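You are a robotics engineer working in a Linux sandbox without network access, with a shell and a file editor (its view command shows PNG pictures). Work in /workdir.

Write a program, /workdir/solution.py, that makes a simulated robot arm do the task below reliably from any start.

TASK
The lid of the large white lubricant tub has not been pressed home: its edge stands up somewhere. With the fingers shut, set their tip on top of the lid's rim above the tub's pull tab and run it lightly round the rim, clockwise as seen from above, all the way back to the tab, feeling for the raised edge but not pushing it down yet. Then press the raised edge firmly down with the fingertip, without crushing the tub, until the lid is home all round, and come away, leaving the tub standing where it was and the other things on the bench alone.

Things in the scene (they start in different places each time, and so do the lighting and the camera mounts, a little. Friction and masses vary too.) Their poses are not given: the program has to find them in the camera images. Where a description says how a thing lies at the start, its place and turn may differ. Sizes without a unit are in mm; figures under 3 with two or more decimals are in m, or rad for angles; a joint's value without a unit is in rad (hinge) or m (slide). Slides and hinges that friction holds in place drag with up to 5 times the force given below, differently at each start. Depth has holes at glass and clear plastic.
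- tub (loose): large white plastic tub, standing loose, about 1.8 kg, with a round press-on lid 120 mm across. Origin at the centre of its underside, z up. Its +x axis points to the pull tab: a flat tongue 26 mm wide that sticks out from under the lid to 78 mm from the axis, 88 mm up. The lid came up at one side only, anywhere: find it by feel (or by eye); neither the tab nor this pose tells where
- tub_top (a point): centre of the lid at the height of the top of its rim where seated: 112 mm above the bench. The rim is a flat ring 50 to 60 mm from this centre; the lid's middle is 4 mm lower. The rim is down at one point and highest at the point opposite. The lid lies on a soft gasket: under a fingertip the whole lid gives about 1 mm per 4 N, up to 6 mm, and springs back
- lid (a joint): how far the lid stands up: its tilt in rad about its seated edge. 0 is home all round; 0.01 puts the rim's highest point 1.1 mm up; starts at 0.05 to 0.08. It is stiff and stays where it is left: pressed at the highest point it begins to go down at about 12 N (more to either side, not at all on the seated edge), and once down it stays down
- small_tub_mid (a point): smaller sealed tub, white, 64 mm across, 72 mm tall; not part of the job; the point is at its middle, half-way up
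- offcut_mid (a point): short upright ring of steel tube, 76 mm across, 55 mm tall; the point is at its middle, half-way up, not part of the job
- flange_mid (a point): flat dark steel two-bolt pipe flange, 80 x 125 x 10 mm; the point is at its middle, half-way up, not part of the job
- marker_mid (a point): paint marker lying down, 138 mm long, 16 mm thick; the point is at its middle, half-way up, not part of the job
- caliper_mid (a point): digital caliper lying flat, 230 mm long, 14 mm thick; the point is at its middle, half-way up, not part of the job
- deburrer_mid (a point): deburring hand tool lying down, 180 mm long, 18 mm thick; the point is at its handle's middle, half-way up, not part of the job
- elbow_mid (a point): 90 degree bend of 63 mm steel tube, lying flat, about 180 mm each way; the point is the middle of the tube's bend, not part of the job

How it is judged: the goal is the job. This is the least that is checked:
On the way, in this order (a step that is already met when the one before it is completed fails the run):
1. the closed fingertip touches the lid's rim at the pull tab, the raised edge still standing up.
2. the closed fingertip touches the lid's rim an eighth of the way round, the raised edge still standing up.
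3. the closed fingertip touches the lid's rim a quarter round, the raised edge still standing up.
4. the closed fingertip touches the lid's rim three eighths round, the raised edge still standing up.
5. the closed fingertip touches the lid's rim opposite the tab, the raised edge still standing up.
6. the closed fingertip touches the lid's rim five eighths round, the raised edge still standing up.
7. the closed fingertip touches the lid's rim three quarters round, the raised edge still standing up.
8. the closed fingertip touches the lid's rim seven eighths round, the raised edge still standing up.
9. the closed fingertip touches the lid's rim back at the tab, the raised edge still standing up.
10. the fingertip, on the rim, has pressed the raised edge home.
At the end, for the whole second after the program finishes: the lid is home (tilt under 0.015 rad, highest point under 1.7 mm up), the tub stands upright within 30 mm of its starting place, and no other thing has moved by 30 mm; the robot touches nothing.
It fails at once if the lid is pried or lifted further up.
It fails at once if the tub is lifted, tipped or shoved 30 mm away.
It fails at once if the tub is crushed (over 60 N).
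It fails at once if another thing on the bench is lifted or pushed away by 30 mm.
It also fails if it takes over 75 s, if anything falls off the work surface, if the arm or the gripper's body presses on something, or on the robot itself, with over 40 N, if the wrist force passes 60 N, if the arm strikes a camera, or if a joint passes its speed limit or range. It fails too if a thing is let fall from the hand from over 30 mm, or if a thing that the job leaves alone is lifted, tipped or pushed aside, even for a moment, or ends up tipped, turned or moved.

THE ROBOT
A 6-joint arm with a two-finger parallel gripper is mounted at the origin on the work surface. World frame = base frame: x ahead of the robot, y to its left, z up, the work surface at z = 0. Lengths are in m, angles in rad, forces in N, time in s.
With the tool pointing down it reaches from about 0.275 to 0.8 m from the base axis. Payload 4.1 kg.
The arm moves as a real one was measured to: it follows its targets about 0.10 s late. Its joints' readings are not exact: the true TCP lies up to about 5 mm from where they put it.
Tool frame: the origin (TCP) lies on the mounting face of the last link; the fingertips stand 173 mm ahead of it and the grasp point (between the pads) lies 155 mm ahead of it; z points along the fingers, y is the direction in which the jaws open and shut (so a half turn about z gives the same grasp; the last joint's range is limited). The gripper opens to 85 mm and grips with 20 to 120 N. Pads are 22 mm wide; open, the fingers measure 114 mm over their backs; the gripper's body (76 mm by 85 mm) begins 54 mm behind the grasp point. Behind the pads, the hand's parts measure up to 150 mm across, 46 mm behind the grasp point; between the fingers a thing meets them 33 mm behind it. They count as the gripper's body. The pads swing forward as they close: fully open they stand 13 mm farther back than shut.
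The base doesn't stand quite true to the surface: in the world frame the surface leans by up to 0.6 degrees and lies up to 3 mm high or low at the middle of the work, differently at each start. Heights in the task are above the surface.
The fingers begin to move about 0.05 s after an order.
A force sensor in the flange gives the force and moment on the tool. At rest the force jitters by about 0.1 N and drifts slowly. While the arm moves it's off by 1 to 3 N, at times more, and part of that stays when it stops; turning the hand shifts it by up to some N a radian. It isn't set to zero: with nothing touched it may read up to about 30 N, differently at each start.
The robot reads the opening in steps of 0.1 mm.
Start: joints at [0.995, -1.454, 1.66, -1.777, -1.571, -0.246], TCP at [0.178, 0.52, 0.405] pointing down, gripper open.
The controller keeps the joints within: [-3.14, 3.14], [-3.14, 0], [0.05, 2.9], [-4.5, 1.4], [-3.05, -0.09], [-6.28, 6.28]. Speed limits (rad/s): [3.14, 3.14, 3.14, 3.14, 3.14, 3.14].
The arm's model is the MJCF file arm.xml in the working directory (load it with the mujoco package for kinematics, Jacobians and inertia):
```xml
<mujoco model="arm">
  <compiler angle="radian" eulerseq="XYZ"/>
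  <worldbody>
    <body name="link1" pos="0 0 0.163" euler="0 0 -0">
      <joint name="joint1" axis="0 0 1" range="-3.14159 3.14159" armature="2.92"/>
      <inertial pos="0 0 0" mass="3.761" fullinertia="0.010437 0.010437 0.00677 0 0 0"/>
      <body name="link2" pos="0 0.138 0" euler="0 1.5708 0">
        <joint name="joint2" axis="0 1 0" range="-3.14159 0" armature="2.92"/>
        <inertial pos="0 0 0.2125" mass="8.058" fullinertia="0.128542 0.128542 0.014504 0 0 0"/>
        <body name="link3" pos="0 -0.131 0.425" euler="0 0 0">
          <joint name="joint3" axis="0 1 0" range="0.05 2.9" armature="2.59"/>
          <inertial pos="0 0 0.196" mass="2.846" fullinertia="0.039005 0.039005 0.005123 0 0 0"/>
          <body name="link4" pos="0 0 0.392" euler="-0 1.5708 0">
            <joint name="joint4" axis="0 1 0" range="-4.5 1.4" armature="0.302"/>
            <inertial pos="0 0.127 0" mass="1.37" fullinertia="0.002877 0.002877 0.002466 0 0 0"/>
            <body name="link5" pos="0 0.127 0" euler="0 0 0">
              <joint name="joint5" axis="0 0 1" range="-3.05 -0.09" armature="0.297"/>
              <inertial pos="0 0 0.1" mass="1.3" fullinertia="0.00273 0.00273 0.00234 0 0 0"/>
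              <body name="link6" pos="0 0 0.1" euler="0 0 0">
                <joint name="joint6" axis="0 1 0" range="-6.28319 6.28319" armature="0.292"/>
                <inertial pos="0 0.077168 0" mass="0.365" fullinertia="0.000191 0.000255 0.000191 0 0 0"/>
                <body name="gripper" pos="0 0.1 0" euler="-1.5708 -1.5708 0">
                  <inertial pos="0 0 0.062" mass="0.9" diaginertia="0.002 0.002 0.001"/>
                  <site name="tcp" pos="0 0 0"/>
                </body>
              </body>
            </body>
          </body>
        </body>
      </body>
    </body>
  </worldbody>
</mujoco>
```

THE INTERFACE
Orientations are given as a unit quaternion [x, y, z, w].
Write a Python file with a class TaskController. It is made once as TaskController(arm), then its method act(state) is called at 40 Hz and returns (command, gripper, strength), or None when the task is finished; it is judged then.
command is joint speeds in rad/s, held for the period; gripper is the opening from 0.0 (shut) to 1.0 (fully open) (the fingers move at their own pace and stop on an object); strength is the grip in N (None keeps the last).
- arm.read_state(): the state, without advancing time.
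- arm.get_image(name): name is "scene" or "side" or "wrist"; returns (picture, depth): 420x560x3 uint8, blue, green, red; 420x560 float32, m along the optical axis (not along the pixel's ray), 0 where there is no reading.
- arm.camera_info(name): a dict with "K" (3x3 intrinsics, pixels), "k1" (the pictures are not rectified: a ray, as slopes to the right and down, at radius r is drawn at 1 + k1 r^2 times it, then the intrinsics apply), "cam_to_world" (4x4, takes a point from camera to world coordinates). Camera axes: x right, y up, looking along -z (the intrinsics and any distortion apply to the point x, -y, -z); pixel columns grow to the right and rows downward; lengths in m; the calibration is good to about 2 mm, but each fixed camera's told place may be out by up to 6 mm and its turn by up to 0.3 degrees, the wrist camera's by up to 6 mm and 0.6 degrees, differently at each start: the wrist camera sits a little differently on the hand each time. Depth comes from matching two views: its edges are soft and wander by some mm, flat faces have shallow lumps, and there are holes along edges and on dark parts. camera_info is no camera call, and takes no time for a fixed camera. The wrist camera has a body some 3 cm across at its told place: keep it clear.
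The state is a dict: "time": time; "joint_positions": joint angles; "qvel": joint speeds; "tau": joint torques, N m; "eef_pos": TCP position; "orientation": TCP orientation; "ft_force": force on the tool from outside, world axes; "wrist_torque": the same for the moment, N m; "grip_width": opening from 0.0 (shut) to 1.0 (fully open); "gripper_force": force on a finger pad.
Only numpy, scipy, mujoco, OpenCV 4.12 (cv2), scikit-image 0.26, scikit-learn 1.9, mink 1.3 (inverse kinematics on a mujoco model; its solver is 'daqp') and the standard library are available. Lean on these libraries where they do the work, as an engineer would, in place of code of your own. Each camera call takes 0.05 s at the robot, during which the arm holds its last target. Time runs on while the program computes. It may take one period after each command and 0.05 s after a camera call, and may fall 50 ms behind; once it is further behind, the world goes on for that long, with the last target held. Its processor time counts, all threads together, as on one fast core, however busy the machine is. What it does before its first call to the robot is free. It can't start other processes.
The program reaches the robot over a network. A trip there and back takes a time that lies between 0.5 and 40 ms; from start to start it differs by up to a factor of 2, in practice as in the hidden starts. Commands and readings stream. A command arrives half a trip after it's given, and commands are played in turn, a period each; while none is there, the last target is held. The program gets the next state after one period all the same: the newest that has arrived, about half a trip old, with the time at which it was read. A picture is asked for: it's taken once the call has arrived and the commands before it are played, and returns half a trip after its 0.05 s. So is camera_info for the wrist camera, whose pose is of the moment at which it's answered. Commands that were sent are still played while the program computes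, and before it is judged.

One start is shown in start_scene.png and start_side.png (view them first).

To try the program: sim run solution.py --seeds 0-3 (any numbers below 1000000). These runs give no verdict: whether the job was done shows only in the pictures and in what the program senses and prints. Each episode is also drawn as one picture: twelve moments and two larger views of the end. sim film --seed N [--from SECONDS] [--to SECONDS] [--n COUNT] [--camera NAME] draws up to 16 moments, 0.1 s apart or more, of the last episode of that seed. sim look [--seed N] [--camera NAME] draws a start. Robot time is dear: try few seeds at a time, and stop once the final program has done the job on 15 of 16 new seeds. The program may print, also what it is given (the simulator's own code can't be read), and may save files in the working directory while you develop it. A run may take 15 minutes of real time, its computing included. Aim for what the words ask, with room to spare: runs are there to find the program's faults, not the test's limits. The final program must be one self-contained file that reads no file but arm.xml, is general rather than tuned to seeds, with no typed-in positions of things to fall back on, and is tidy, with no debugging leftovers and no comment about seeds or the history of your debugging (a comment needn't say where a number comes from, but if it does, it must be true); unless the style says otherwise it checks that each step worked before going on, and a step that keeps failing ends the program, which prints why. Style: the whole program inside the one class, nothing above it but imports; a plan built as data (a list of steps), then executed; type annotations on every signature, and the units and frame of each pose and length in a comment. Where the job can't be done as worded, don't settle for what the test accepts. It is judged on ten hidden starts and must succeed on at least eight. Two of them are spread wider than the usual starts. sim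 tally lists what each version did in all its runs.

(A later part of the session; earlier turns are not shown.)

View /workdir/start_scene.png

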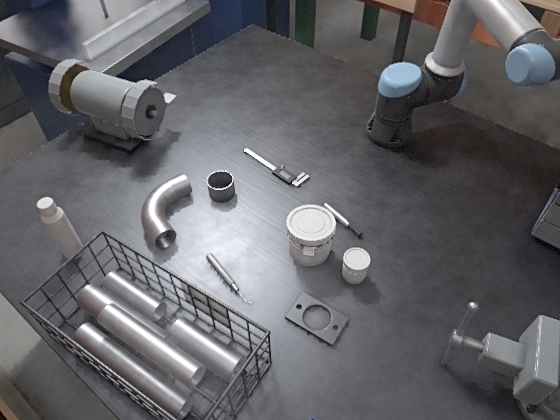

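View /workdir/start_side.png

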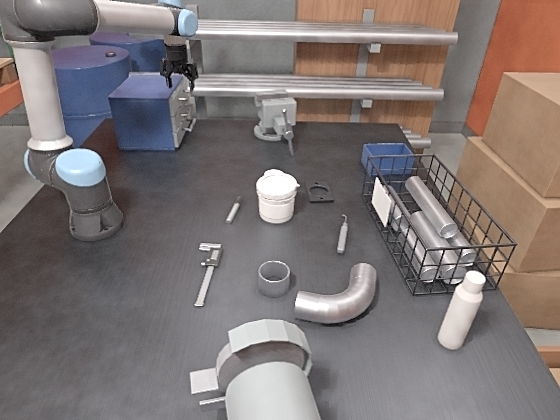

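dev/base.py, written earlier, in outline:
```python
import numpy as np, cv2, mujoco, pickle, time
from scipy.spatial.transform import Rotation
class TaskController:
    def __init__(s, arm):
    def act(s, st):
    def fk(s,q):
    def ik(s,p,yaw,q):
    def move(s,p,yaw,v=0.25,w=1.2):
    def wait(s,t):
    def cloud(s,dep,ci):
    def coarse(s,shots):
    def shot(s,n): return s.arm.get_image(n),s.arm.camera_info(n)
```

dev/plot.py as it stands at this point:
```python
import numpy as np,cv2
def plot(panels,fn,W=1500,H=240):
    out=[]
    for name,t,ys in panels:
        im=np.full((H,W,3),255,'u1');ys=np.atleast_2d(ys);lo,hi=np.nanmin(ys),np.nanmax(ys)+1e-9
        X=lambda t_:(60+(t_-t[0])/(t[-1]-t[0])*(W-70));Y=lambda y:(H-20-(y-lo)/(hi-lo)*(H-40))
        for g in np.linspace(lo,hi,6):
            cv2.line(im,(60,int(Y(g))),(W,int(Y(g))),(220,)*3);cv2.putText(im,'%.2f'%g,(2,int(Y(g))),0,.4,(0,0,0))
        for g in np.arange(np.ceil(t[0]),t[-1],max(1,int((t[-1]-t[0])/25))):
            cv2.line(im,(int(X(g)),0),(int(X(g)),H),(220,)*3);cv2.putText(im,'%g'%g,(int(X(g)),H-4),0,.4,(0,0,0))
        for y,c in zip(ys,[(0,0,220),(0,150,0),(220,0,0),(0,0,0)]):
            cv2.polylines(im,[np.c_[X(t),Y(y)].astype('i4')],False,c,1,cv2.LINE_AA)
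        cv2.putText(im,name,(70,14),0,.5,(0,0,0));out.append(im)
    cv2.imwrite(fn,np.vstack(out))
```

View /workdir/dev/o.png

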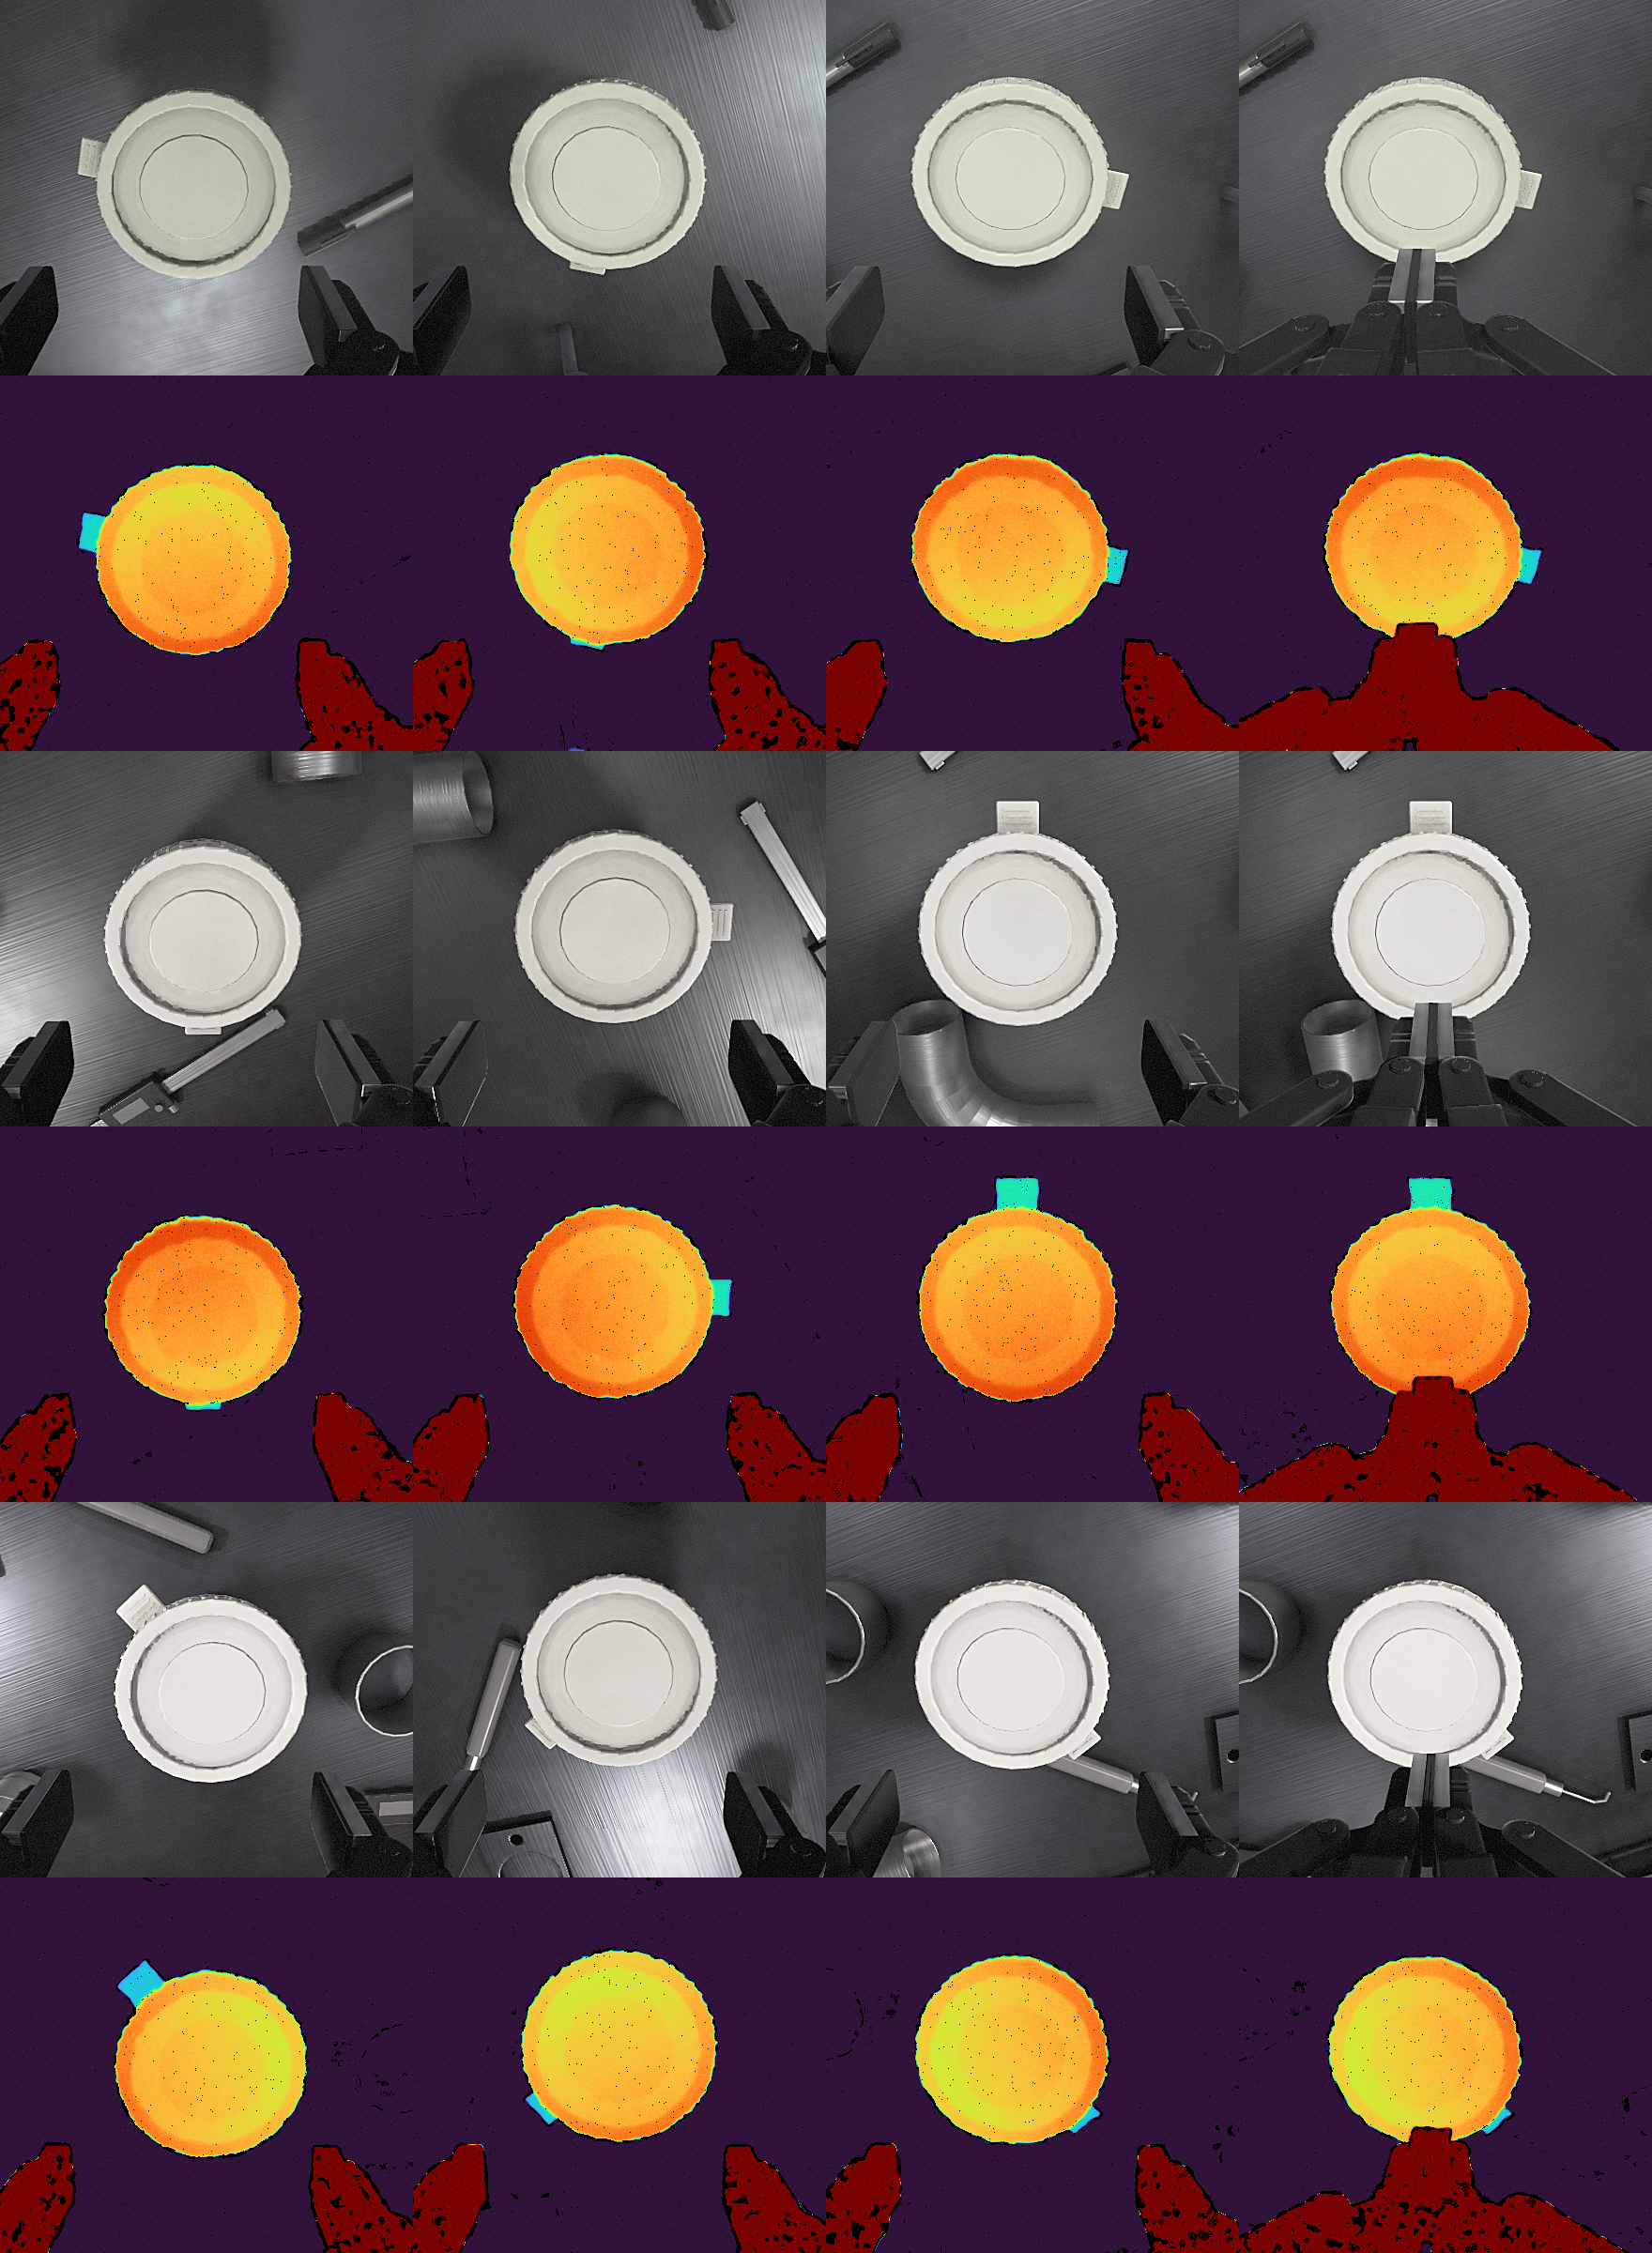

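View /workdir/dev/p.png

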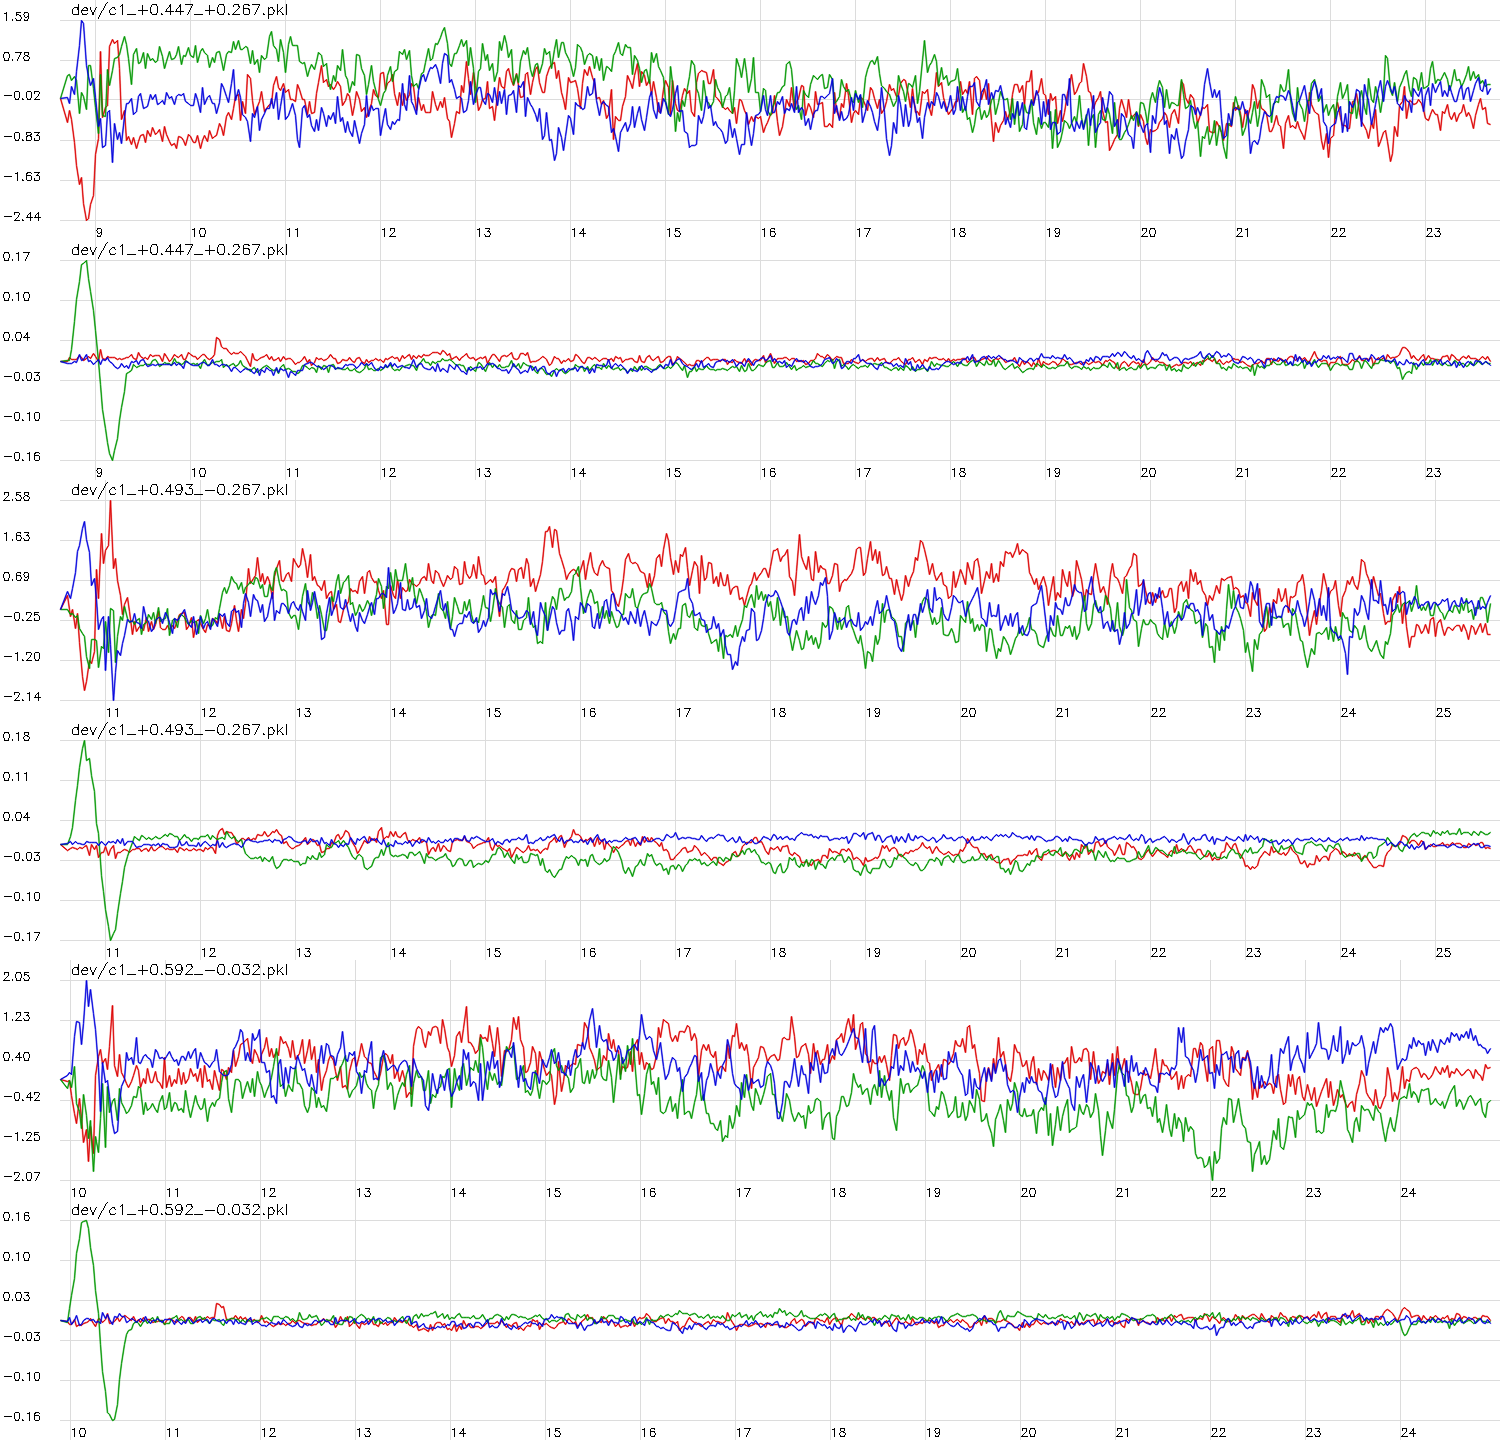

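```bash
cd /workdir; cat > dev/v2.py <<'E'
import sys,glob,pickle;sys.path.insert(0,'dev')
from base import *
np.set_printoptions(precision=4,suppress=True,linewidth=160)
t=TaskController(None)
def plane(P,c):
    A=np.c_[P[:,:2]-c,np.ones(len(P))];k=np.ones(len(P),bool)
    for _ in range(5):
        w=np.linalg.lstsq(A[k],P[k,2],rcond=None)[0];e=abs(A@w-P[:,2]);k=e<max(3*np.median(e),1e-4)
    return w
for f in sorted(glob.glob('dev/c1*pkl')):
    d=pickle.load(open(f,'rb'));c0=d['c'];R=[]
    for ((im,dep),ci),st in d['views'][:4]:
        P=t.cloud(dep,ci)[dep>0]
        r=np.linalg.norm(P[:,:2]-c0,axis=1)
        b=plane(P[(abs(P[:,2])<.02)&(r<.2)][::8],c0)
        h=P[:,2]-np.c_[P[:,:2]-c0,np.ones(len(P))]@b
        L=P[(h>.104)&(h<.13)&(r<.09)]
        hull=cv2.convexHull(L[:,:2].astype('f4'));M=cv2.moments(hull);c=np.array([M['m10'],M['m01']])/M['m00'];rad=np.sqrt(M['m00']/np.pi)
        rl=np.linalg.norm(L[:,:2]-c,axis=1);w=plane(L[(rl>.052)&(rl<.057)],c)
        r=np.linalg.norm(P[:,:2]-c,axis=1)
        T=P[(abs(h-.089)<.006)&(r>.066)&(r<.08)];v=T[:,:2]-c;a=np.angle((v[:,0]+1j*v[:,1]).sum())
        print(c,'%.4f'%rad,'bench',b,'rim',w,'rel',w-b,len(T),'%.1f'%np.degrees(a),np.median(h[(abs(h-.089)<.006)&(r>.066)&(r<.08)]))
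        R.append(np.r_[c,w,w-b])
    R=np.array(R);print(c0,'\n',(R[0]+R[2])/2,'\n',(R[1]+R[3])/2)
E
python dev/v2.py
```

```text
[0.4406 0.2586] 0.0643 bench [-0.0157 -0.0056 -0.0015] rim [-0.0637 -0.0176  0.113 ] rel [-0.048  -0.0121  0.1145] 1073 65.2 0.08977281300853086
[0.4399 0.2718] 0.0620 bench [-0.0148 -0.0006 -0.0014] rim [-0.0723  0.0172  0.1139] rel [-0.0575  0.0177  0.1153] 749 60.5 0.08984210905511655
[0.4492 0.2691] 0.0617 bench [-0.0098 -0.0014 -0.0013] rim [-0.0657  0.0158  0.1137] rel [-0.056   0.0172  0.115 ] 209 60.4 0.08960232049650405
[0.4462 0.2602] 0.0614 bench [-0.0106 -0.0065 -0.0014] rim [-0.0674  0.0111  0.1138] rel [-0.0569  0.0176  0.1152] 681 54.2 0.08982337771348986
[0.4475 0.2675] 
 [ 0.4449  0.2638 -0.0647 -0.0009  0.1134 -0.052   0.0025  0.1148] 
 [ 0.4431  0.266  -0.0699  0.0141  0.1138 -0.0572  0.0177  0.1152]
[ 0.4882 -0.2762] 0.0621 bench [-0.0134  0.0076 -0.0001] rim [ 0.0578 -0.0019  0.1159] rel [ 0.0713 -0.0095  0.116 ] 644 162.6 0.09002030188947104
[ 0.4836 -0.2692] 0.0616 bench [-0.0047  0.0159 -0.0002] rim [0.0657 0.0062 0.1159] rel [ 0.0704 -0.0097  0.116 ] 227 162.5 0.09007218258559543
[ 0.4906 -0.2642] 0.0622 bench [ 0.0034  0.0071 -0.0001] rim [0.0757 0.0006 0.116 ] rel [ 0.0723 -0.0065  0.1161] 670 159.7 0.09015274360169845
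[ 0.4957 -0.2717] 0.0625 bench [-0.0053 -0.0009 -0.0001] rim [ 0.0687 -0.0095  0.116 ] rel [ 0.074  -0.0085  0.1161] 1129 161.5 0.09005087942623874
[ 0.4925 -0.2675] 
 [ 0.4894 -0.2702  0.0668 -0.0006  0.1159  0.0718 -0.008   0.1161] 
 [ 0.4897 -0.2705  0.0672 -0.0016  0.1159  0.0722 -0.0091  0.1161]
[ 0.5848 -0.0447] 0.0612 bench [ 0.0018  0.0046 -0.0033] rim [0.0082 0.0678 0.1117] rel [0.0064 0.0632 0.1151] 911 21.3 0.08958596986179058
[ 0.5789 -0.0376] 0.0617 bench [-0.0053  0.0015 -0.0034] rim [0.0019 0.065  0.1119] rel [0.0071 0.0635 0.1153] 943 22.5 0.08959200911627922
[ 0.5863 -0.0319] 0.0617 bench [-0.0084  0.0085 -0.0034] rim [-0.0011  0.0712  0.1119] rel [0.0072 0.0628 0.1153] 382 29.1 0.0899318215305592
[ 0.5921 -0.0393] 0.0613 bench [-0.0016  0.0118 -0.0034] rim [0.0047 0.073  0.1117] rel [0.0063 0.0612 0.1151] 309 18.8 0.08945151665933176
[ 0.5925 -0.0325] 
 [ 0.5855 -0.0383  0.0035  0.0695  0.1118  0.0068  0.063   0.1152] 
 [ 0.5855 -0.0385  0.0033  0.069   0.1118  0.0067  0.0624  0.1152]
```

```bash
cd /workdir; cat > solution.py <<'E'
from collections.abc import Callable, Iterator
from typing import Any, NamedTuple

import cv2
import mink
import mujoco
import numpy as np
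from scipy.optimize import least_squares
from scipy.spatial.transform import Rotation


class TaskController:
    """Feel round the rim of a tub's lid with the shut fingers, then press the lid home.

    Units are m, rad, N and s. Positions are in the world (base) frame, and a bearing is an
    angle about the lid's centre, anticlockwise from world +x as seen from above. The hand
    always points down, so its pose is the fingertip's position and a yaw about world z.
    A plane is (dz/dx, dz/dy, z at a stated centre) in the world frame.

    The steps of the plan are generators that set the joint target and yield once a period.
    """

    class StepFailed(Exception):
        """A step's own check did not pass; the message says why."""

    class Step(NamedTuple):
        name: str
        action: Callable[[], Iterator[None]]
        tries: int
        duration: float  # s that must be left for a try to begin

    class Lid(NamedTuple):
        centre: np.ndarray  # m, world xy
        rim: np.ndarray  # plane of the rim's top about the centre, world frame
        tilt: np.ndarray  # rad, the rim's slope along world x and y relative to the bench
        tab_points: np.ndarray  # m, world xy of the points seen on the tab, less the centre

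    PERIOD = 0.025  # s
    TIME_LIMIT = 75.0  # s
    TIP_AHEAD = 0.173  # m from the TCP to the shut fingertips, along tool z
    MAX_JOINT_SPEED = 2.6  # rad/s
    GRIP = 60.0  # N

    LID_RADIUS = 0.060  # m from the lid's centre
    RIM_RADIUS = 0.055  # m from the lid's centre to the middle of the rim
    RIM_HEIGHT = 0.112  # m above the bench, when seated
    TAB_HEIGHT = 0.088  # m above the bench
    TAB_REACH = 0.078  # m from the tub's axis
    GASKET_STIFFNESS = 4000.0  # N/m
    GASKET_TRAVEL = 0.006  # m, vertical

    VIEW_HEIGHT = 0.215  # m, world z of the fingertip while the wrist camera looks
    HOVER = 0.018  # m above the rim as seen, more than the camera's and the arm's errors
    TRAVEL_SPEED = 0.22  # m/s, mean over a move
    TURN_SPEED = 1.2  # rad/s, mean over a move
    APPROACH_SPEED = 0.005  # m/s, down on to the rim
    TRACE_SPEED = 0.018  # m/s, along the rim
    TRACE_OVERRUN = 0.06  # rad past the middle of the tab, so that the round is complete

    TOUCH_FORCE = 2.0  # N that mean contact
    TRACE_FORCE = 3.5  # N, well below what moves the raised edge
    TRACE_FORCE_LIMIT = 9.0  # N, downward or sideways
    FORCE_GAIN = 0.0006  # m/s of vertical speed per N of force error
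    PRESS_FORCES = (22.0, 32.0, 42.0)  # N, one for each try
    PRESS_SPEED = 0.005  # m/s, downward, at most
    HOME_TILT = 0.008  # rad, under which the lid counts as home
    MAX_SHIFT = 0.010  # m that the tub may have moved over the bench

    def __init__(self, arm: Any) -> None:
        self.arm = arm
        self.kinematics = mink.Configuration(mujoco.MjModel.from_xml_path("arm.xml"))
        self.tcp_task = mink.FrameTask("tcp", "site", position_cost=1.0, orientation_cost=1.0)
        self.joint_limits = [mink.ConfigurationLimit(self.kinematics.model)]

        self.state: dict[str, Any] = {}
        self.joints = np.zeros(6)  # rad, the target that the commands so far add up to
        self.tip = np.zeros(3)  # m, world, the fingertip's target
        self.yaw = 0.0  # rad about world z, the hand's target
        self.opening = 1.0
        self.force_zero = np.zeros(3)  # N, world, the reading with nothing touched
        self.force = np.zeros(3)  # N, world, zeroed and smoothed

        self.centre = np.zeros(2)  # m, world xy of the lid's centre
        self.rim = np.zeros(3)  # plane of the rim about self.centre, world frame
        self.seen_tilt = np.zeros(2)  # rad along world x and y, relative to the bench
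        self.tab_bearing = 0.0  # rad
        self.raised_bearing = 0.0  # rad
        self.presses = 0

        self.plan = [
            self.Step("find the tub", self.find_tub, 3, 50.0),
            self.Step("measure the lid and its tab", self.measure_lid, 3, 48.0),
            self.Step("feel round the rim", self.feel_round_rim, 2, 38.0),
            self.Step("press the lid home", self.press_lid_home, len(self.PRESS_FORCES), 12.0),
        ]
        self.execution = self.execute()

    # ---------------------------------------------------------------- running the plan

    def act(self, state: dict[str, Any]) -> tuple[np.ndarray, float, float] | None:
        """Run the plan for one period and return the joint speeds that reach its target."""
        if not self.state:
            self.start_from(state)
        self.state = state
        self.force += 0.4 * (state["ft_force"] - self.force_zero - self.force)
        try:
            next(self.execution)
        except StopIteration:
            return None
        speeds = (self.kinematics.q - self.joints) / self.PERIOD
        speeds /= max(1.0, np.abs(speeds).max() / self.MAX_JOINT_SPEED)
        self.joints = self.joints + speeds * self.PERIOD
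        return speeds, self.opening, self.GRIP

    def start_from(self, state: dict[str, Any]) -> None:
        """Take the arm's present pose as the target."""
        self.joints = np.array(state["joint_positions"])
        self.kinematics.update(self.joints)
        self.tip = self.fingertip(state)
        tool_x = Rotation.from_quat(state["orientation"]).apply([1.0, 0.0, 0.0])
        self.yaw = float(np.arctan2(tool_x[1], tool_x[0]))

    def execute(self) -> Iterator[None]:
        """Carry out the steps in turn; back off after a failed try, and stop after the last."""
        for step in self.plan:
            for _ in range(step.tries):
                if self.state["time"] + step.duration > self.TIME_LIMIT:
                    print(f"Stopped: no time left to {step.name}.")
                    return
                try:
                    yield from step.action()
                    break
                except self.StepFailed as failure:
                    reason = str(failure)
                    print(f"A try to {step.name} failed: {reason}.")
                    yield from self.rise_to(self.VIEW_HEIGHT)
            else:
                print(f"Stopped: could not {step.name}: {reason}.")
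                return
        print("Done: the lid is home.")

    # ---------------------------------------------------------------- the steps

    def find_tub(self) -> Iterator[None]:
        """Find, with the fixed cameras, a lid-sized disc at the lid's height that stands free."""
        yield from self.wait(0.05)
        points = np.vstack([self.point_cloud(name) for name in ("scene", "side")])
        cell, extent = 0.005, 0.9  # m, a top view's cell and half width, world xy
        edges = np.arange(-extent, extent + cell / 2, cell)

        def top_view(low: float, high: float) -> np.ndarray:
            """The cells that hold a point between two heights (m, world z)."""
            chosen = points[(points[:, 2] > low) & (points[:, 2] < high)]
            return (np.histogram2d(chosen[:, 0], chosen[:, 1], [edges, edges])[0] > 0).astype(float)

        def cover(view: np.ndarray, inner: float, outer: float) -> np.ndarray:
            """The filled share of a ring (radii in m) round each cell."""
            span = round(outer / cell)
            radius = cell * np.hypot(*np.mgrid[-span:span + 1, -span:span + 1])
            ring = (radius >= inner) & (radius < outer)
            return cv2.filter2D(view, -1, ring / ring.sum())

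        low, high = self.RIM_HEIGHT - 0.015, self.RIM_HEIGHT + 0.022  # m, world z
        level, taller = top_view(low, high), top_view(high, 2 * high)
        score = (cover(level, 0.0, self.RIM_RADIUS) - cover(taller, 0.0, self.RIM_RADIUS)
                 - 2 * cover(np.maximum(level, taller), self.TAB_REACH, self.TAB_REACH + 0.025))
        score = cv2.GaussianBlur(score, (0, 0), 1.5)
        if score.max() < 0.45:
            raise self.StepFailed("nothing on the bench has the shape of the lid")
        self.centre = edges[list(np.unravel_index(score.argmax(), score.shape))] + cell / 2

    def measure_lid(self) -> Iterator[None]:
        """Look at the lid from two sides, half a turn apart, so that the mount's error cancels."""
        self.opening = 1.0
        half_turn = np.pi if self.joints[5] > 0.0 else -np.pi
        views = []
        for yaw in (self.yaw, self.yaw + half_turn):
            yield from self.move_to(np.append(self.centre, self.VIEW_HEIGHT), yaw)
            yield from self.wait(0.3)
            views.append(self.look_at_lid())
        self.centre = np.mean([view.centre for view in views], axis=0)
        self.rim = np.mean([view.rim for view in views], axis=0)
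        self.seen_tilt = np.mean([view.tilt for view in views], axis=0)
        self.tab_bearing = self.bearing_of_tab(max((view.tab_points for view in views), key=len))
        print(f"Lid at {self.centre.round(4)} m, tab at {np.degrees(self.tab_bearing):.0f} deg, "
              f"seen {self.describe(self.seen_tilt)}.")

    def feel_round_rim(self) -> Iterator[None]:
        """Slide the fingertip lightly from the tab clockwise to the tab, and note where it rises."""
        yield from self.touch_rim(self.tab_bearing)
        lift = self.tip[2] - self.rim_point(self.tab_bearing)[2]  # m above the rim's plane
        sweep = 2 * np.pi + self.TRACE_OVERRUN  # rad
        count = round(sweep * self.RIM_RADIUS / self.TRACE_SPEED / self.PERIOD)
        turned = np.concatenate([np.linspace(0.0, sweep, count), np.full(12, sweep)])
        path, loads = [], []
        for bearing in self.tab_bearing - turned:
            if max(self.force[2], np.hypot(*self.force[:2])) > self.TRACE_FORCE_LIMIT:
                raise self.StepFailed(f"the fingertip caught, with {self.force.round(1)} N")
            lift += self.FORCE_GAIN * (self.force[2] - self.TRACE_FORCE) * self.PERIOD
            yield from self.aim(self.rim_point(bearing, lift), self.yaw)
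            path.append(self.fingertip(self.state))
            loads.append(self.force[2])
        yield from self.rise_to(self.tip[2] + self.HOVER)

        if min(part.mean() for part in np.array_split(np.array(loads), 32)) < self.TRACE_FORCE / 3:
            raise self.StepFailed("the fingertip lost the rim on the way round")
        surface = np.array(path)  # m, world, the rim as it would lie unloaded
        surface[:, 2] += np.array(loads) / self.GASKET_STIFFNESS
        felt = self.fit_plane(surface, self.centre)
        if np.linalg.norm(felt[:2] - self.rim[:2]) > 0.03:
            raise self.StepFailed("the rim's slope as felt is not the one seen")
        bench_slope = self.rim[:2] - self.seen_tilt
        tilt = felt[:2] - bench_slope
        self.rim = felt
        self.raised_bearing = float(np.arctan2(tilt[1], tilt[0]))
        print(f"Went round with {min(loads):.1f} to {max(loads):.1f} N, felt {self.describe(tilt)}.")

    def press_lid_home(self) -> Iterator[None]:
        """Press the raised edge, harder at each try, then come away and look at the result."""
        force = self.PRESS_FORCES[self.presses]
        self.presses += 1
        yield from self.touch_rim(self.raised_bearing)
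        yield from self.press(force)
        yield from self.rise_to(self.rim_point(self.raised_bearing, self.HOVER)[2])

        self.opening = 1.0
        yield from self.move_to(np.append(self.centre, self.VIEW_HEIGHT), self.yaw)
        yield from self.wait(0.4)
        lid = self.look_at_lid()
        print(f"Pressed with {force:.0f} N, then seen {self.describe(lid.tilt)}.")
        if np.linalg.norm(lid.tilt) > self.HOME_TILT:
            raise self.StepFailed("the lid still stands up")

    # ---------------------------------------------------------------- touching

    def touch_rim(self, bearing: float) -> Iterator[None]:
        """Shut the fingers and set their tip lightly on the rim at a bearing (rad)."""
        self.opening = 0.0
        yield from self.move_to(self.rim_point(bearing, self.HOVER), self.yaw)
        for _ in self.wait(2.0):
            if self.state["grip_width"] < 0.03:
                break
            yield
        else:
            raise self.StepFailed("the fingers did not shut")
        yield from self.zero_force()

        floor = self.rim_point(bearing, -self.HOVER)[2]  # m, world z
        while self.force[2] < self.TOUCH_FORCE:
            if self.tip[2] < floor:
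                raise self.StepFailed("the fingertip did not meet the rim")
            yield from self.descend(self.APPROACH_SPEED)
        for _ in self.wait(0.8):
            yield from self.descend(self.FORCE_GAIN * (self.TRACE_FORCE - self.force[2]))

    def press(self, force: float) -> Iterator[None]:
        """Push straight down until the lid bears a force (N) without giving way any more."""
        held = 0.0  # s
        for _ in self.wait(8.0):
            shortfall = force - self.force[2]  # N
            yield from self.descend(min(self.FORCE_GAIN * shortfall, self.PRESS_SPEED))
            held = held + self.PERIOD if shortfall < 1.5 else 0.0
            if held > 0.6:
                return
        raise self.StepFailed(f"the lid did not bear {force:.0f} N")

    def zero_force(self) -> Iterator[None]:
        """Let the arm come to rest, and take the mean force reading as zero."""
        yield from self.wait(0.35)
        readings = []
        for _ in self.wait(0.25):
            readings.append(self.state["ft_force"])
            yield
        self.force_zero = np.mean(readings, axis=0)
        self.force = np.zeros(3)

    def rim_point(self, bearing: float, lift: float = 0.0) -> np.ndarray:
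        """The point (m, world) a lift (m) above the middle of the rim at a bearing (rad)."""
        offset = self.RIM_RADIUS * np.array([np.cos(bearing), np.sin(bearing)])
        return np.append(self.centre + offset, self.rim[:2] @ offset + self.rim[2] + lift)

    # ---------------------------------------------------------------- moving

    def fingertip(self, state: dict[str, Any]) -> np.ndarray:
        """Where the joint readings put the shut fingertip (m, world)."""
        ahead = Rotation.from_quat(state["orientation"]).apply([0.0, 0.0, self.TIP_AHEAD])
        return state["eef_pos"] + ahead

    def aim(self, tip: np.ndarray, yaw: float) -> Iterator[None]:
        """Spend one period on a nearby target: fingertip (m, world) and yaw (rad)."""
        self.tip, self.yaw = tip, yaw
        self.tcp_task.set_target(mink.SE3.from_rotation_and_translation(
            mink.SO3.from_rpy_radians(np.pi, 0.0, yaw), tip + [0.0, 0.0, self.TIP_AHEAD]))
        for _ in range(2):
            speeds = mink.solve_ik(self.kinematics, [self.tcp_task], self.PERIOD, "daqp",
                                   damping=1e-6, limits=self.joint_limits)
            self.kinematics.integrate_inplace(speeds, self.PERIOD)
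        yield

    def move_to(self, tip: np.ndarray, yaw: float) -> Iterator[None]:
        """Go smoothly along a straight line to a fingertip position (m, world) and yaw (rad)."""
        start, start_yaw = self.tip, self.yaw
        duration = max(np.linalg.norm(tip - start) / self.TRAVEL_SPEED,
                       abs(yaw - start_yaw) / self.TURN_SPEED, 0.6)
        for phase in np.linspace(0.0, 1.0, round(duration / self.PERIOD) + 1)[1:]:
            share = phase ** 3 * (10 - 15 * phase + 6 * phase ** 2)
            yield from self.aim(start + share * (tip - start), start_yaw + share * (yaw - start_yaw))

    def rise_to(self, height: float) -> Iterator[None]:
        """Take the fingertip straight up to a height (m, world z), if it is lower."""
        yield from self.move_to(np.append(self.tip[:2], max(height, self.tip[2])), self.yaw)

    def descend(self, speed: float) -> Iterator[None]:
        """Move straight down at a speed (m/s) for one period."""
        yield from self.aim(self.tip - [0.0, 0.0, speed * self.PERIOD], self.yaw)

    def wait(self, duration: float) -> Iterator[None]:
        """Yield once for each period of a duration (s)."""
        for _ in range(round(duration / self.PERIOD)):
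            yield

    # ---------------------------------------------------------------- seeing

    def point_cloud(self, camera: str) -> np.ndarray:
        """Take a depth picture and return its points (m, world), one to a row."""
        _, depth = self.arm.get_image(camera)
        info = self.arm.camera_info(camera)
        rows, columns = np.nonzero(depth)
        pixels = np.column_stack([columns, rows]).astype(float)[:, None]
        slopes = cv2.undistortPoints(pixels, info["K"], np.array([info["k1"], 0.0, 0.0, 0.0]))[:, 0]
        rays = np.column_stack([slopes[:, 0], -slopes[:, 1], -np.ones(len(slopes))])
        pose = info["cam_to_world"]  # m, camera to world
        return (rays * depth[rows, columns, None]) @ pose[:3, :3].T + pose[:3, 3]

    def look_at_lid(self) -> Lid:
        """Measure the lid, which lies about at self.centre, in one wrist picture."""
        points = self.point_cloud("wrist")
        distance = np.linalg.norm(points[:, :2] - self.centre, axis=1)  # m
        on_bench = (np.abs(points[:, 2]) < 0.025) & (distance < 0.2)
        bench = self.fit_plane(points[on_bench][::16], self.centre)
        height = points[:, 2] - (points[:, :2] - self.centre) @ bench[:2] - bench[2]  # m above the bench

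        on_lid = (np.abs(height - self.RIM_HEIGHT - 0.006) < 0.014) & (distance < 1.6 * self.LID_RADIUS)
        centre = self.fit_outline(points[on_lid, :2])
        radius = np.linalg.norm(points[:, :2] - centre, axis=1)  # m
        rim = self.fit_plane(points[on_lid & (np.abs(radius - self.RIM_RADIUS) < 0.0025)], centre)
        on_tab = ((np.abs(height - self.TAB_HEIGHT - 0.001) < 0.006)
                  & (radius > self.LID_RADIUS + 0.008) & (radius < self.TAB_REACH + 0.004))
        return self.Lid(centre, rim, rim[:2] - bench[:2], points[on_tab, :2] - centre)

    def fit_outline(self, points: np.ndarray) -> np.ndarray:
        """The centre (m, world xy) of the circle that bounds the lid's points (m, world xy)."""
        cell, extent = 0.001, 0.1  # m, a top view's cell and half width about self.centre
        edges = np.arange(-extent, extent + cell / 2, cell)
        offsets = points - self.centre
        view = (np.histogram2d(offsets[:, 1], offsets[:, 0], [edges, edges])[0] > 0).astype(np.uint8)
        outlines, _ = cv2.findContours(view, cv2.RETR_EXTERNAL, cv2.CHAIN_APPROX_NONE)
        if len(points) < 5000:
            raise self.StepFailed("the wrist camera does not see the lid")
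        outline = edges[max(outlines, key=cv2.contourArea)[:, 0]] + cell / 2

        def misfit(circle: np.ndarray) -> np.ndarray:
            """The outline's distances (m) from a circle (x, y about self.centre, radius; m)."""
            return np.linalg.norm(outline - circle[:2], axis=1) - circle[2]

        circle = least_squares(misfit, np.append(outline.mean(axis=0), self.LID_RADIUS),
                               loss="cauchy", f_scale=cell).x
        if abs(circle[2] - self.LID_RADIUS) > 0.005 or np.median(np.abs(misfit(circle))) > 0.002:
            raise self.StepFailed("the thing under the hand is not a disc of the lid's size")
        return self.centre + circle[:2]

    def fit_plane(self, points: np.ndarray, centre: np.ndarray) -> np.ndarray:
        """The plane about a centre (m, world xy) through most of some points (m, world)."""
        if len(points) < 100:
            raise self.StepFailed("too little of the rim or of the bench is in view")
        design = np.column_stack([points[:, :2] - centre, np.ones(len(points))])

        def misfit(plane: np.ndarray) -> np.ndarray:
            """The plane's height (m) over each point."""
            return design @ plane - points[:, 2]

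        return least_squares(misfit, [0.0, 0.0, np.median(points[:, 2])], loss="cauchy", f_scale=0.001).x

    def bearing_of_tab(self, points: np.ndarray) -> float:
        """The bearing (rad) midway between the tab's sides, from its points (m, about the centre)."""
        bearings = np.arctan2(points[:, 1], points[:, 0])
        counts, edges = np.histogram(bearings, 36, (-np.pi, np.pi))
        rough = edges[counts.argmax():][:2].mean()
        across = np.angle(np.exp(1j * (bearings - rough)))  # rad from the rough bearing
        across = across[np.abs(across) < 0.45]
        if len(across) < 120:
            raise self.StepFailed("the pull tab is not in view")
        return float(rough + np.percentile(across, [3, 97]).mean())

    def describe(self, tilt: np.ndarray) -> str:
        """Put a tilt (rad along world x and y) into words."""
        bearing = np.degrees(np.arctan2(tilt[1], tilt[0]))
        return f"tilted {np.linalg.norm(tilt):.4f} rad, highest at {bearing:.0f} deg"
E
cat > dev/tail.py <<'E'


_Base = TaskController
class TaskController(_Base):
    def __init__(s, arm):
        super().__init__(arm); s.log=[]; s.views=[]
    def look_at_lid(s):
        l=super().look_at_lid(); s.views.append(l)
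        try: tb=np.degrees(s.bearing_of_tab(l.tab_points))
        except Exception: tb=np.nan
        print('   view t=%.1f'%s.state['time'],l.centre.round(4),l.rim.round(4),l.tilt.round(4),len(l.tab_points),'%.1f'%tb)
        return l
    def act(s, st):
        r=super().act(st)
        s.log.append(np.r_[st['time'],s.tip,s.fingertip(st),st['ft_force']-s.force_zero,st['wrist_torque'],st['grip_width']])
        if r is None:
            np.savez('/workdir/dev/L_%+.3f_%+.3f.npz'%tuple(s.centre),log=np.array(s.log),c=s.centre,rim=s.rim)
        return r
E
cat > dev/pl.py <<'E'
import sys,glob,os;sys.path.insert(0,'dev')
from plot import *
P=[]
for f in sorted(glob.glob('dev/L_*npz'),key=os.path.getmtime)[-int(sys.argv[1]):]:
    d=np.load(f);L=d['log'];k=np.nonzero(L[:,3]<.132)[0];L=L[k[0]:k[-1]+10]
    P.append((f+' F',L[:,0],L[:,7:10].T.clip(-30,50)))
    pl=(L[:,4:6]-d['c'])@d['rim'][:2]+d['rim'][2]
    P.append(('z-plane mm, +F/k',L[:,0],np.array([(L[:,6]-pl)*1e3,(L[:,6]-pl)*1e3+L[:,9]/4]).clip(-20,3)))
plot(P,'dev/p.png',H=300)
E
cat > dev/go.sh <<'E'
cd /workdir; cat solution.py dev/tail.py > dev/logged.py; sim run dev/logged.py --seeds $1
E
python - <<'E'
import sys,glob,pickle,numpy as np
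from solution import TaskController as T
class A:
    def get_image(s,n): return s.v[n][0]
    def camera_info(s,n): return s.v[n][1]
a=A();t=T(a)
for f in sorted(glob.glob('dev/c0*pkl')):
    a.v=pickle.load(open(f,'rb'));list(t.find_tub());P=np.vstack([t.point_cloud(n) for n in('scene','side')])
    P=P[(P[:,2]>.15)&(P[:,2]<.4)&(P[:,0]>.3)]
    print(t.centre,np.sort(np.linalg.norm(P[:,:2]-t.centre,axis=1))[10])
for f in sorted(glob.glob('dev/c1*pkl')):
    d=pickle.load(open(f,'rb'));t.centre=d['c'];C=[]
    for v,st in d['views'][:4]:
        a.v={'wrist':v};l=t.look_at_lid();C.append(l.centre)
        try:b=np.degrees(t.bearing_of_tab(l.tab_points))
        except Exception:b=None
        print(l.centre.round(4),l.tilt.round(4),len(l.tab_points),b)
    print((C[0]+C[2]-C[1]-C[3])*500)
E
sh dev/go.sh 0-1; python dev/pl.py 2
```

View /workdir/dev/p.png

```text
[ 0.5925 -0.0325] 0.4026298736223116
[0.5325 0.1225] 0.3224400625968005
[0.4475 0.2725] 0.17623752330412315
[ 0.4925 -0.2675] 0.2114875682186455
[ 0.6075 -0.2125] 0.26132502351390297
[ 0.6275 -0.0775] 0.2935062528726276
[0.4389 0.2648] [-0.0554  0.0172] 720 59.35095341677364
[0.4426 0.2708] [-0.0559  0.0176] 586 59.06386959876433
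[0.4488 0.2672] [-0.0556  0.0169] 189 58.754277296897335
[0.445 0.261] [-0.0562  0.0174] 573 58.68187829689002
[0.04792327 0.0983765 ]
[ 0.4885 -0.2737] [ 0.0715 -0.0088] 571 160.96613313756498
[ 0.485  -0.2698] [ 0.0706 -0.0097] 221 166.94547616394604
[ 0.4889 -0.2663] [ 0.0715 -0.0078] 523 160.80281055460387
[ 0.4926 -0.2703] [ 0.0722 -0.008 ] 740 161.12909296494198
[-0.02077957  0.07134703]
[ 0.5857 -0.0433] [0.0062 0.0621] 683 23.215741530467824
[ 0.5809 -0.0389] [0.0073 0.0628] 712 22.888072459823196
[ 0.5859 -0.0342] [0.0065 0.061 ] 366 23.219363841398987
[ 0.5903 -0.0388] [0.0061 0.0611] 297 23.51349588636334
[0.15058989 0.13686355]
seed 0: ran (73.2 s, 0.36 s of it while the program computed)
  peaks (forces smoothed over 0.04 s; joint_speed as a share of its limit): {'wrist_N': 42.43, 'joint_speed': 0.71}
  printed:
       view t=4.3 [ 0.4885 -0.2737] [ 0.0591 -0.0019  0.116 ] [ 0.073  -0.0095] 566 160.9
       view t=7.4 [ 0.4889 -0.2664] [ 0.0745 -0.0008  0.1159] [ 0.0716 -0.0076] 525 160.8
    Lid at [ 0.4887 -0.27  ] m, tab at 161 deg, seen tilted 0.0728 rad, highest at -7 deg.
    Went round with 2.6 to 4.4 N, felt tilted 0.0786 rad, highest at -9 deg.
       view t=45.4 [ 0.4895 -0.2664] [-0.0049  0.0089  0.1116] [-0.0083  0.0017] 526 160.2
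    Pressed with 22 N, then seen tilted 0.0085 rad, highest at 168 deg.
    A try to press the lid home failed: the lid still stands up.
       view t=58.1 [ 0.4895 -0.2664] [-0.0068  0.0091  0.1115] [-0.0101  0.0019] 516 160.5
    Pressed with 32 N, then seen tilted 0.0102 rad, highest at 169 deg.
    A try to press the lid home failed: the lid still stands up.
       view t=71.2 [ 0.4893 -0.2664] [-0.0055  0.009   0.1115] [-0.0088  0.0017] 514 160.5
    Pressed with 42 N, then seen tilted 0.0090 rad, highest at 169 deg.
    A try to press the lid home failed: the lid still stands up.
    Stopped: could not press the lid home: the lid still stands up.
seed 1: ran (43.66 s, 0.17 s of it while the program computed)
  peaks (forces smoothed over 0.04 s; joint_speed as a share of its limit): {'wrist_N': 23.55, 'joint_speed': 0.71}
  printed:
       view t=2.2 [0.4391 0.2648] [-0.0708  0.0117  0.1139] [-0.055   0.0177] 693 59.2
       view t=5.2 [0.4491 0.267 ] [-0.0658  0.0159  0.1138] [-0.0562  0.0173] 196 57.8
    Lid at [0.4441 0.2659] m, tab at 59 deg, seen tilted 0.0583 rad, highest at 163 deg.
    Went round with 2.4 to 4.5 N, felt tilted 0.0546 rad, highest at 154 deg.
       view t=42.3 [0.4486 0.2672] [-0.0028 -0.0023  0.1102] [ 0.0069 -0.0008] 207 57.3
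    Pressed with 22 N, then seen tilted 0.0069 rad, highest at -7 deg.
    Done: the lid is home.
seed 0 drawn, picture: /workdir/pics/film_11_0.png
seed 1 drawn, picture: /workdir/pics/film_11_1.png
2 run
```

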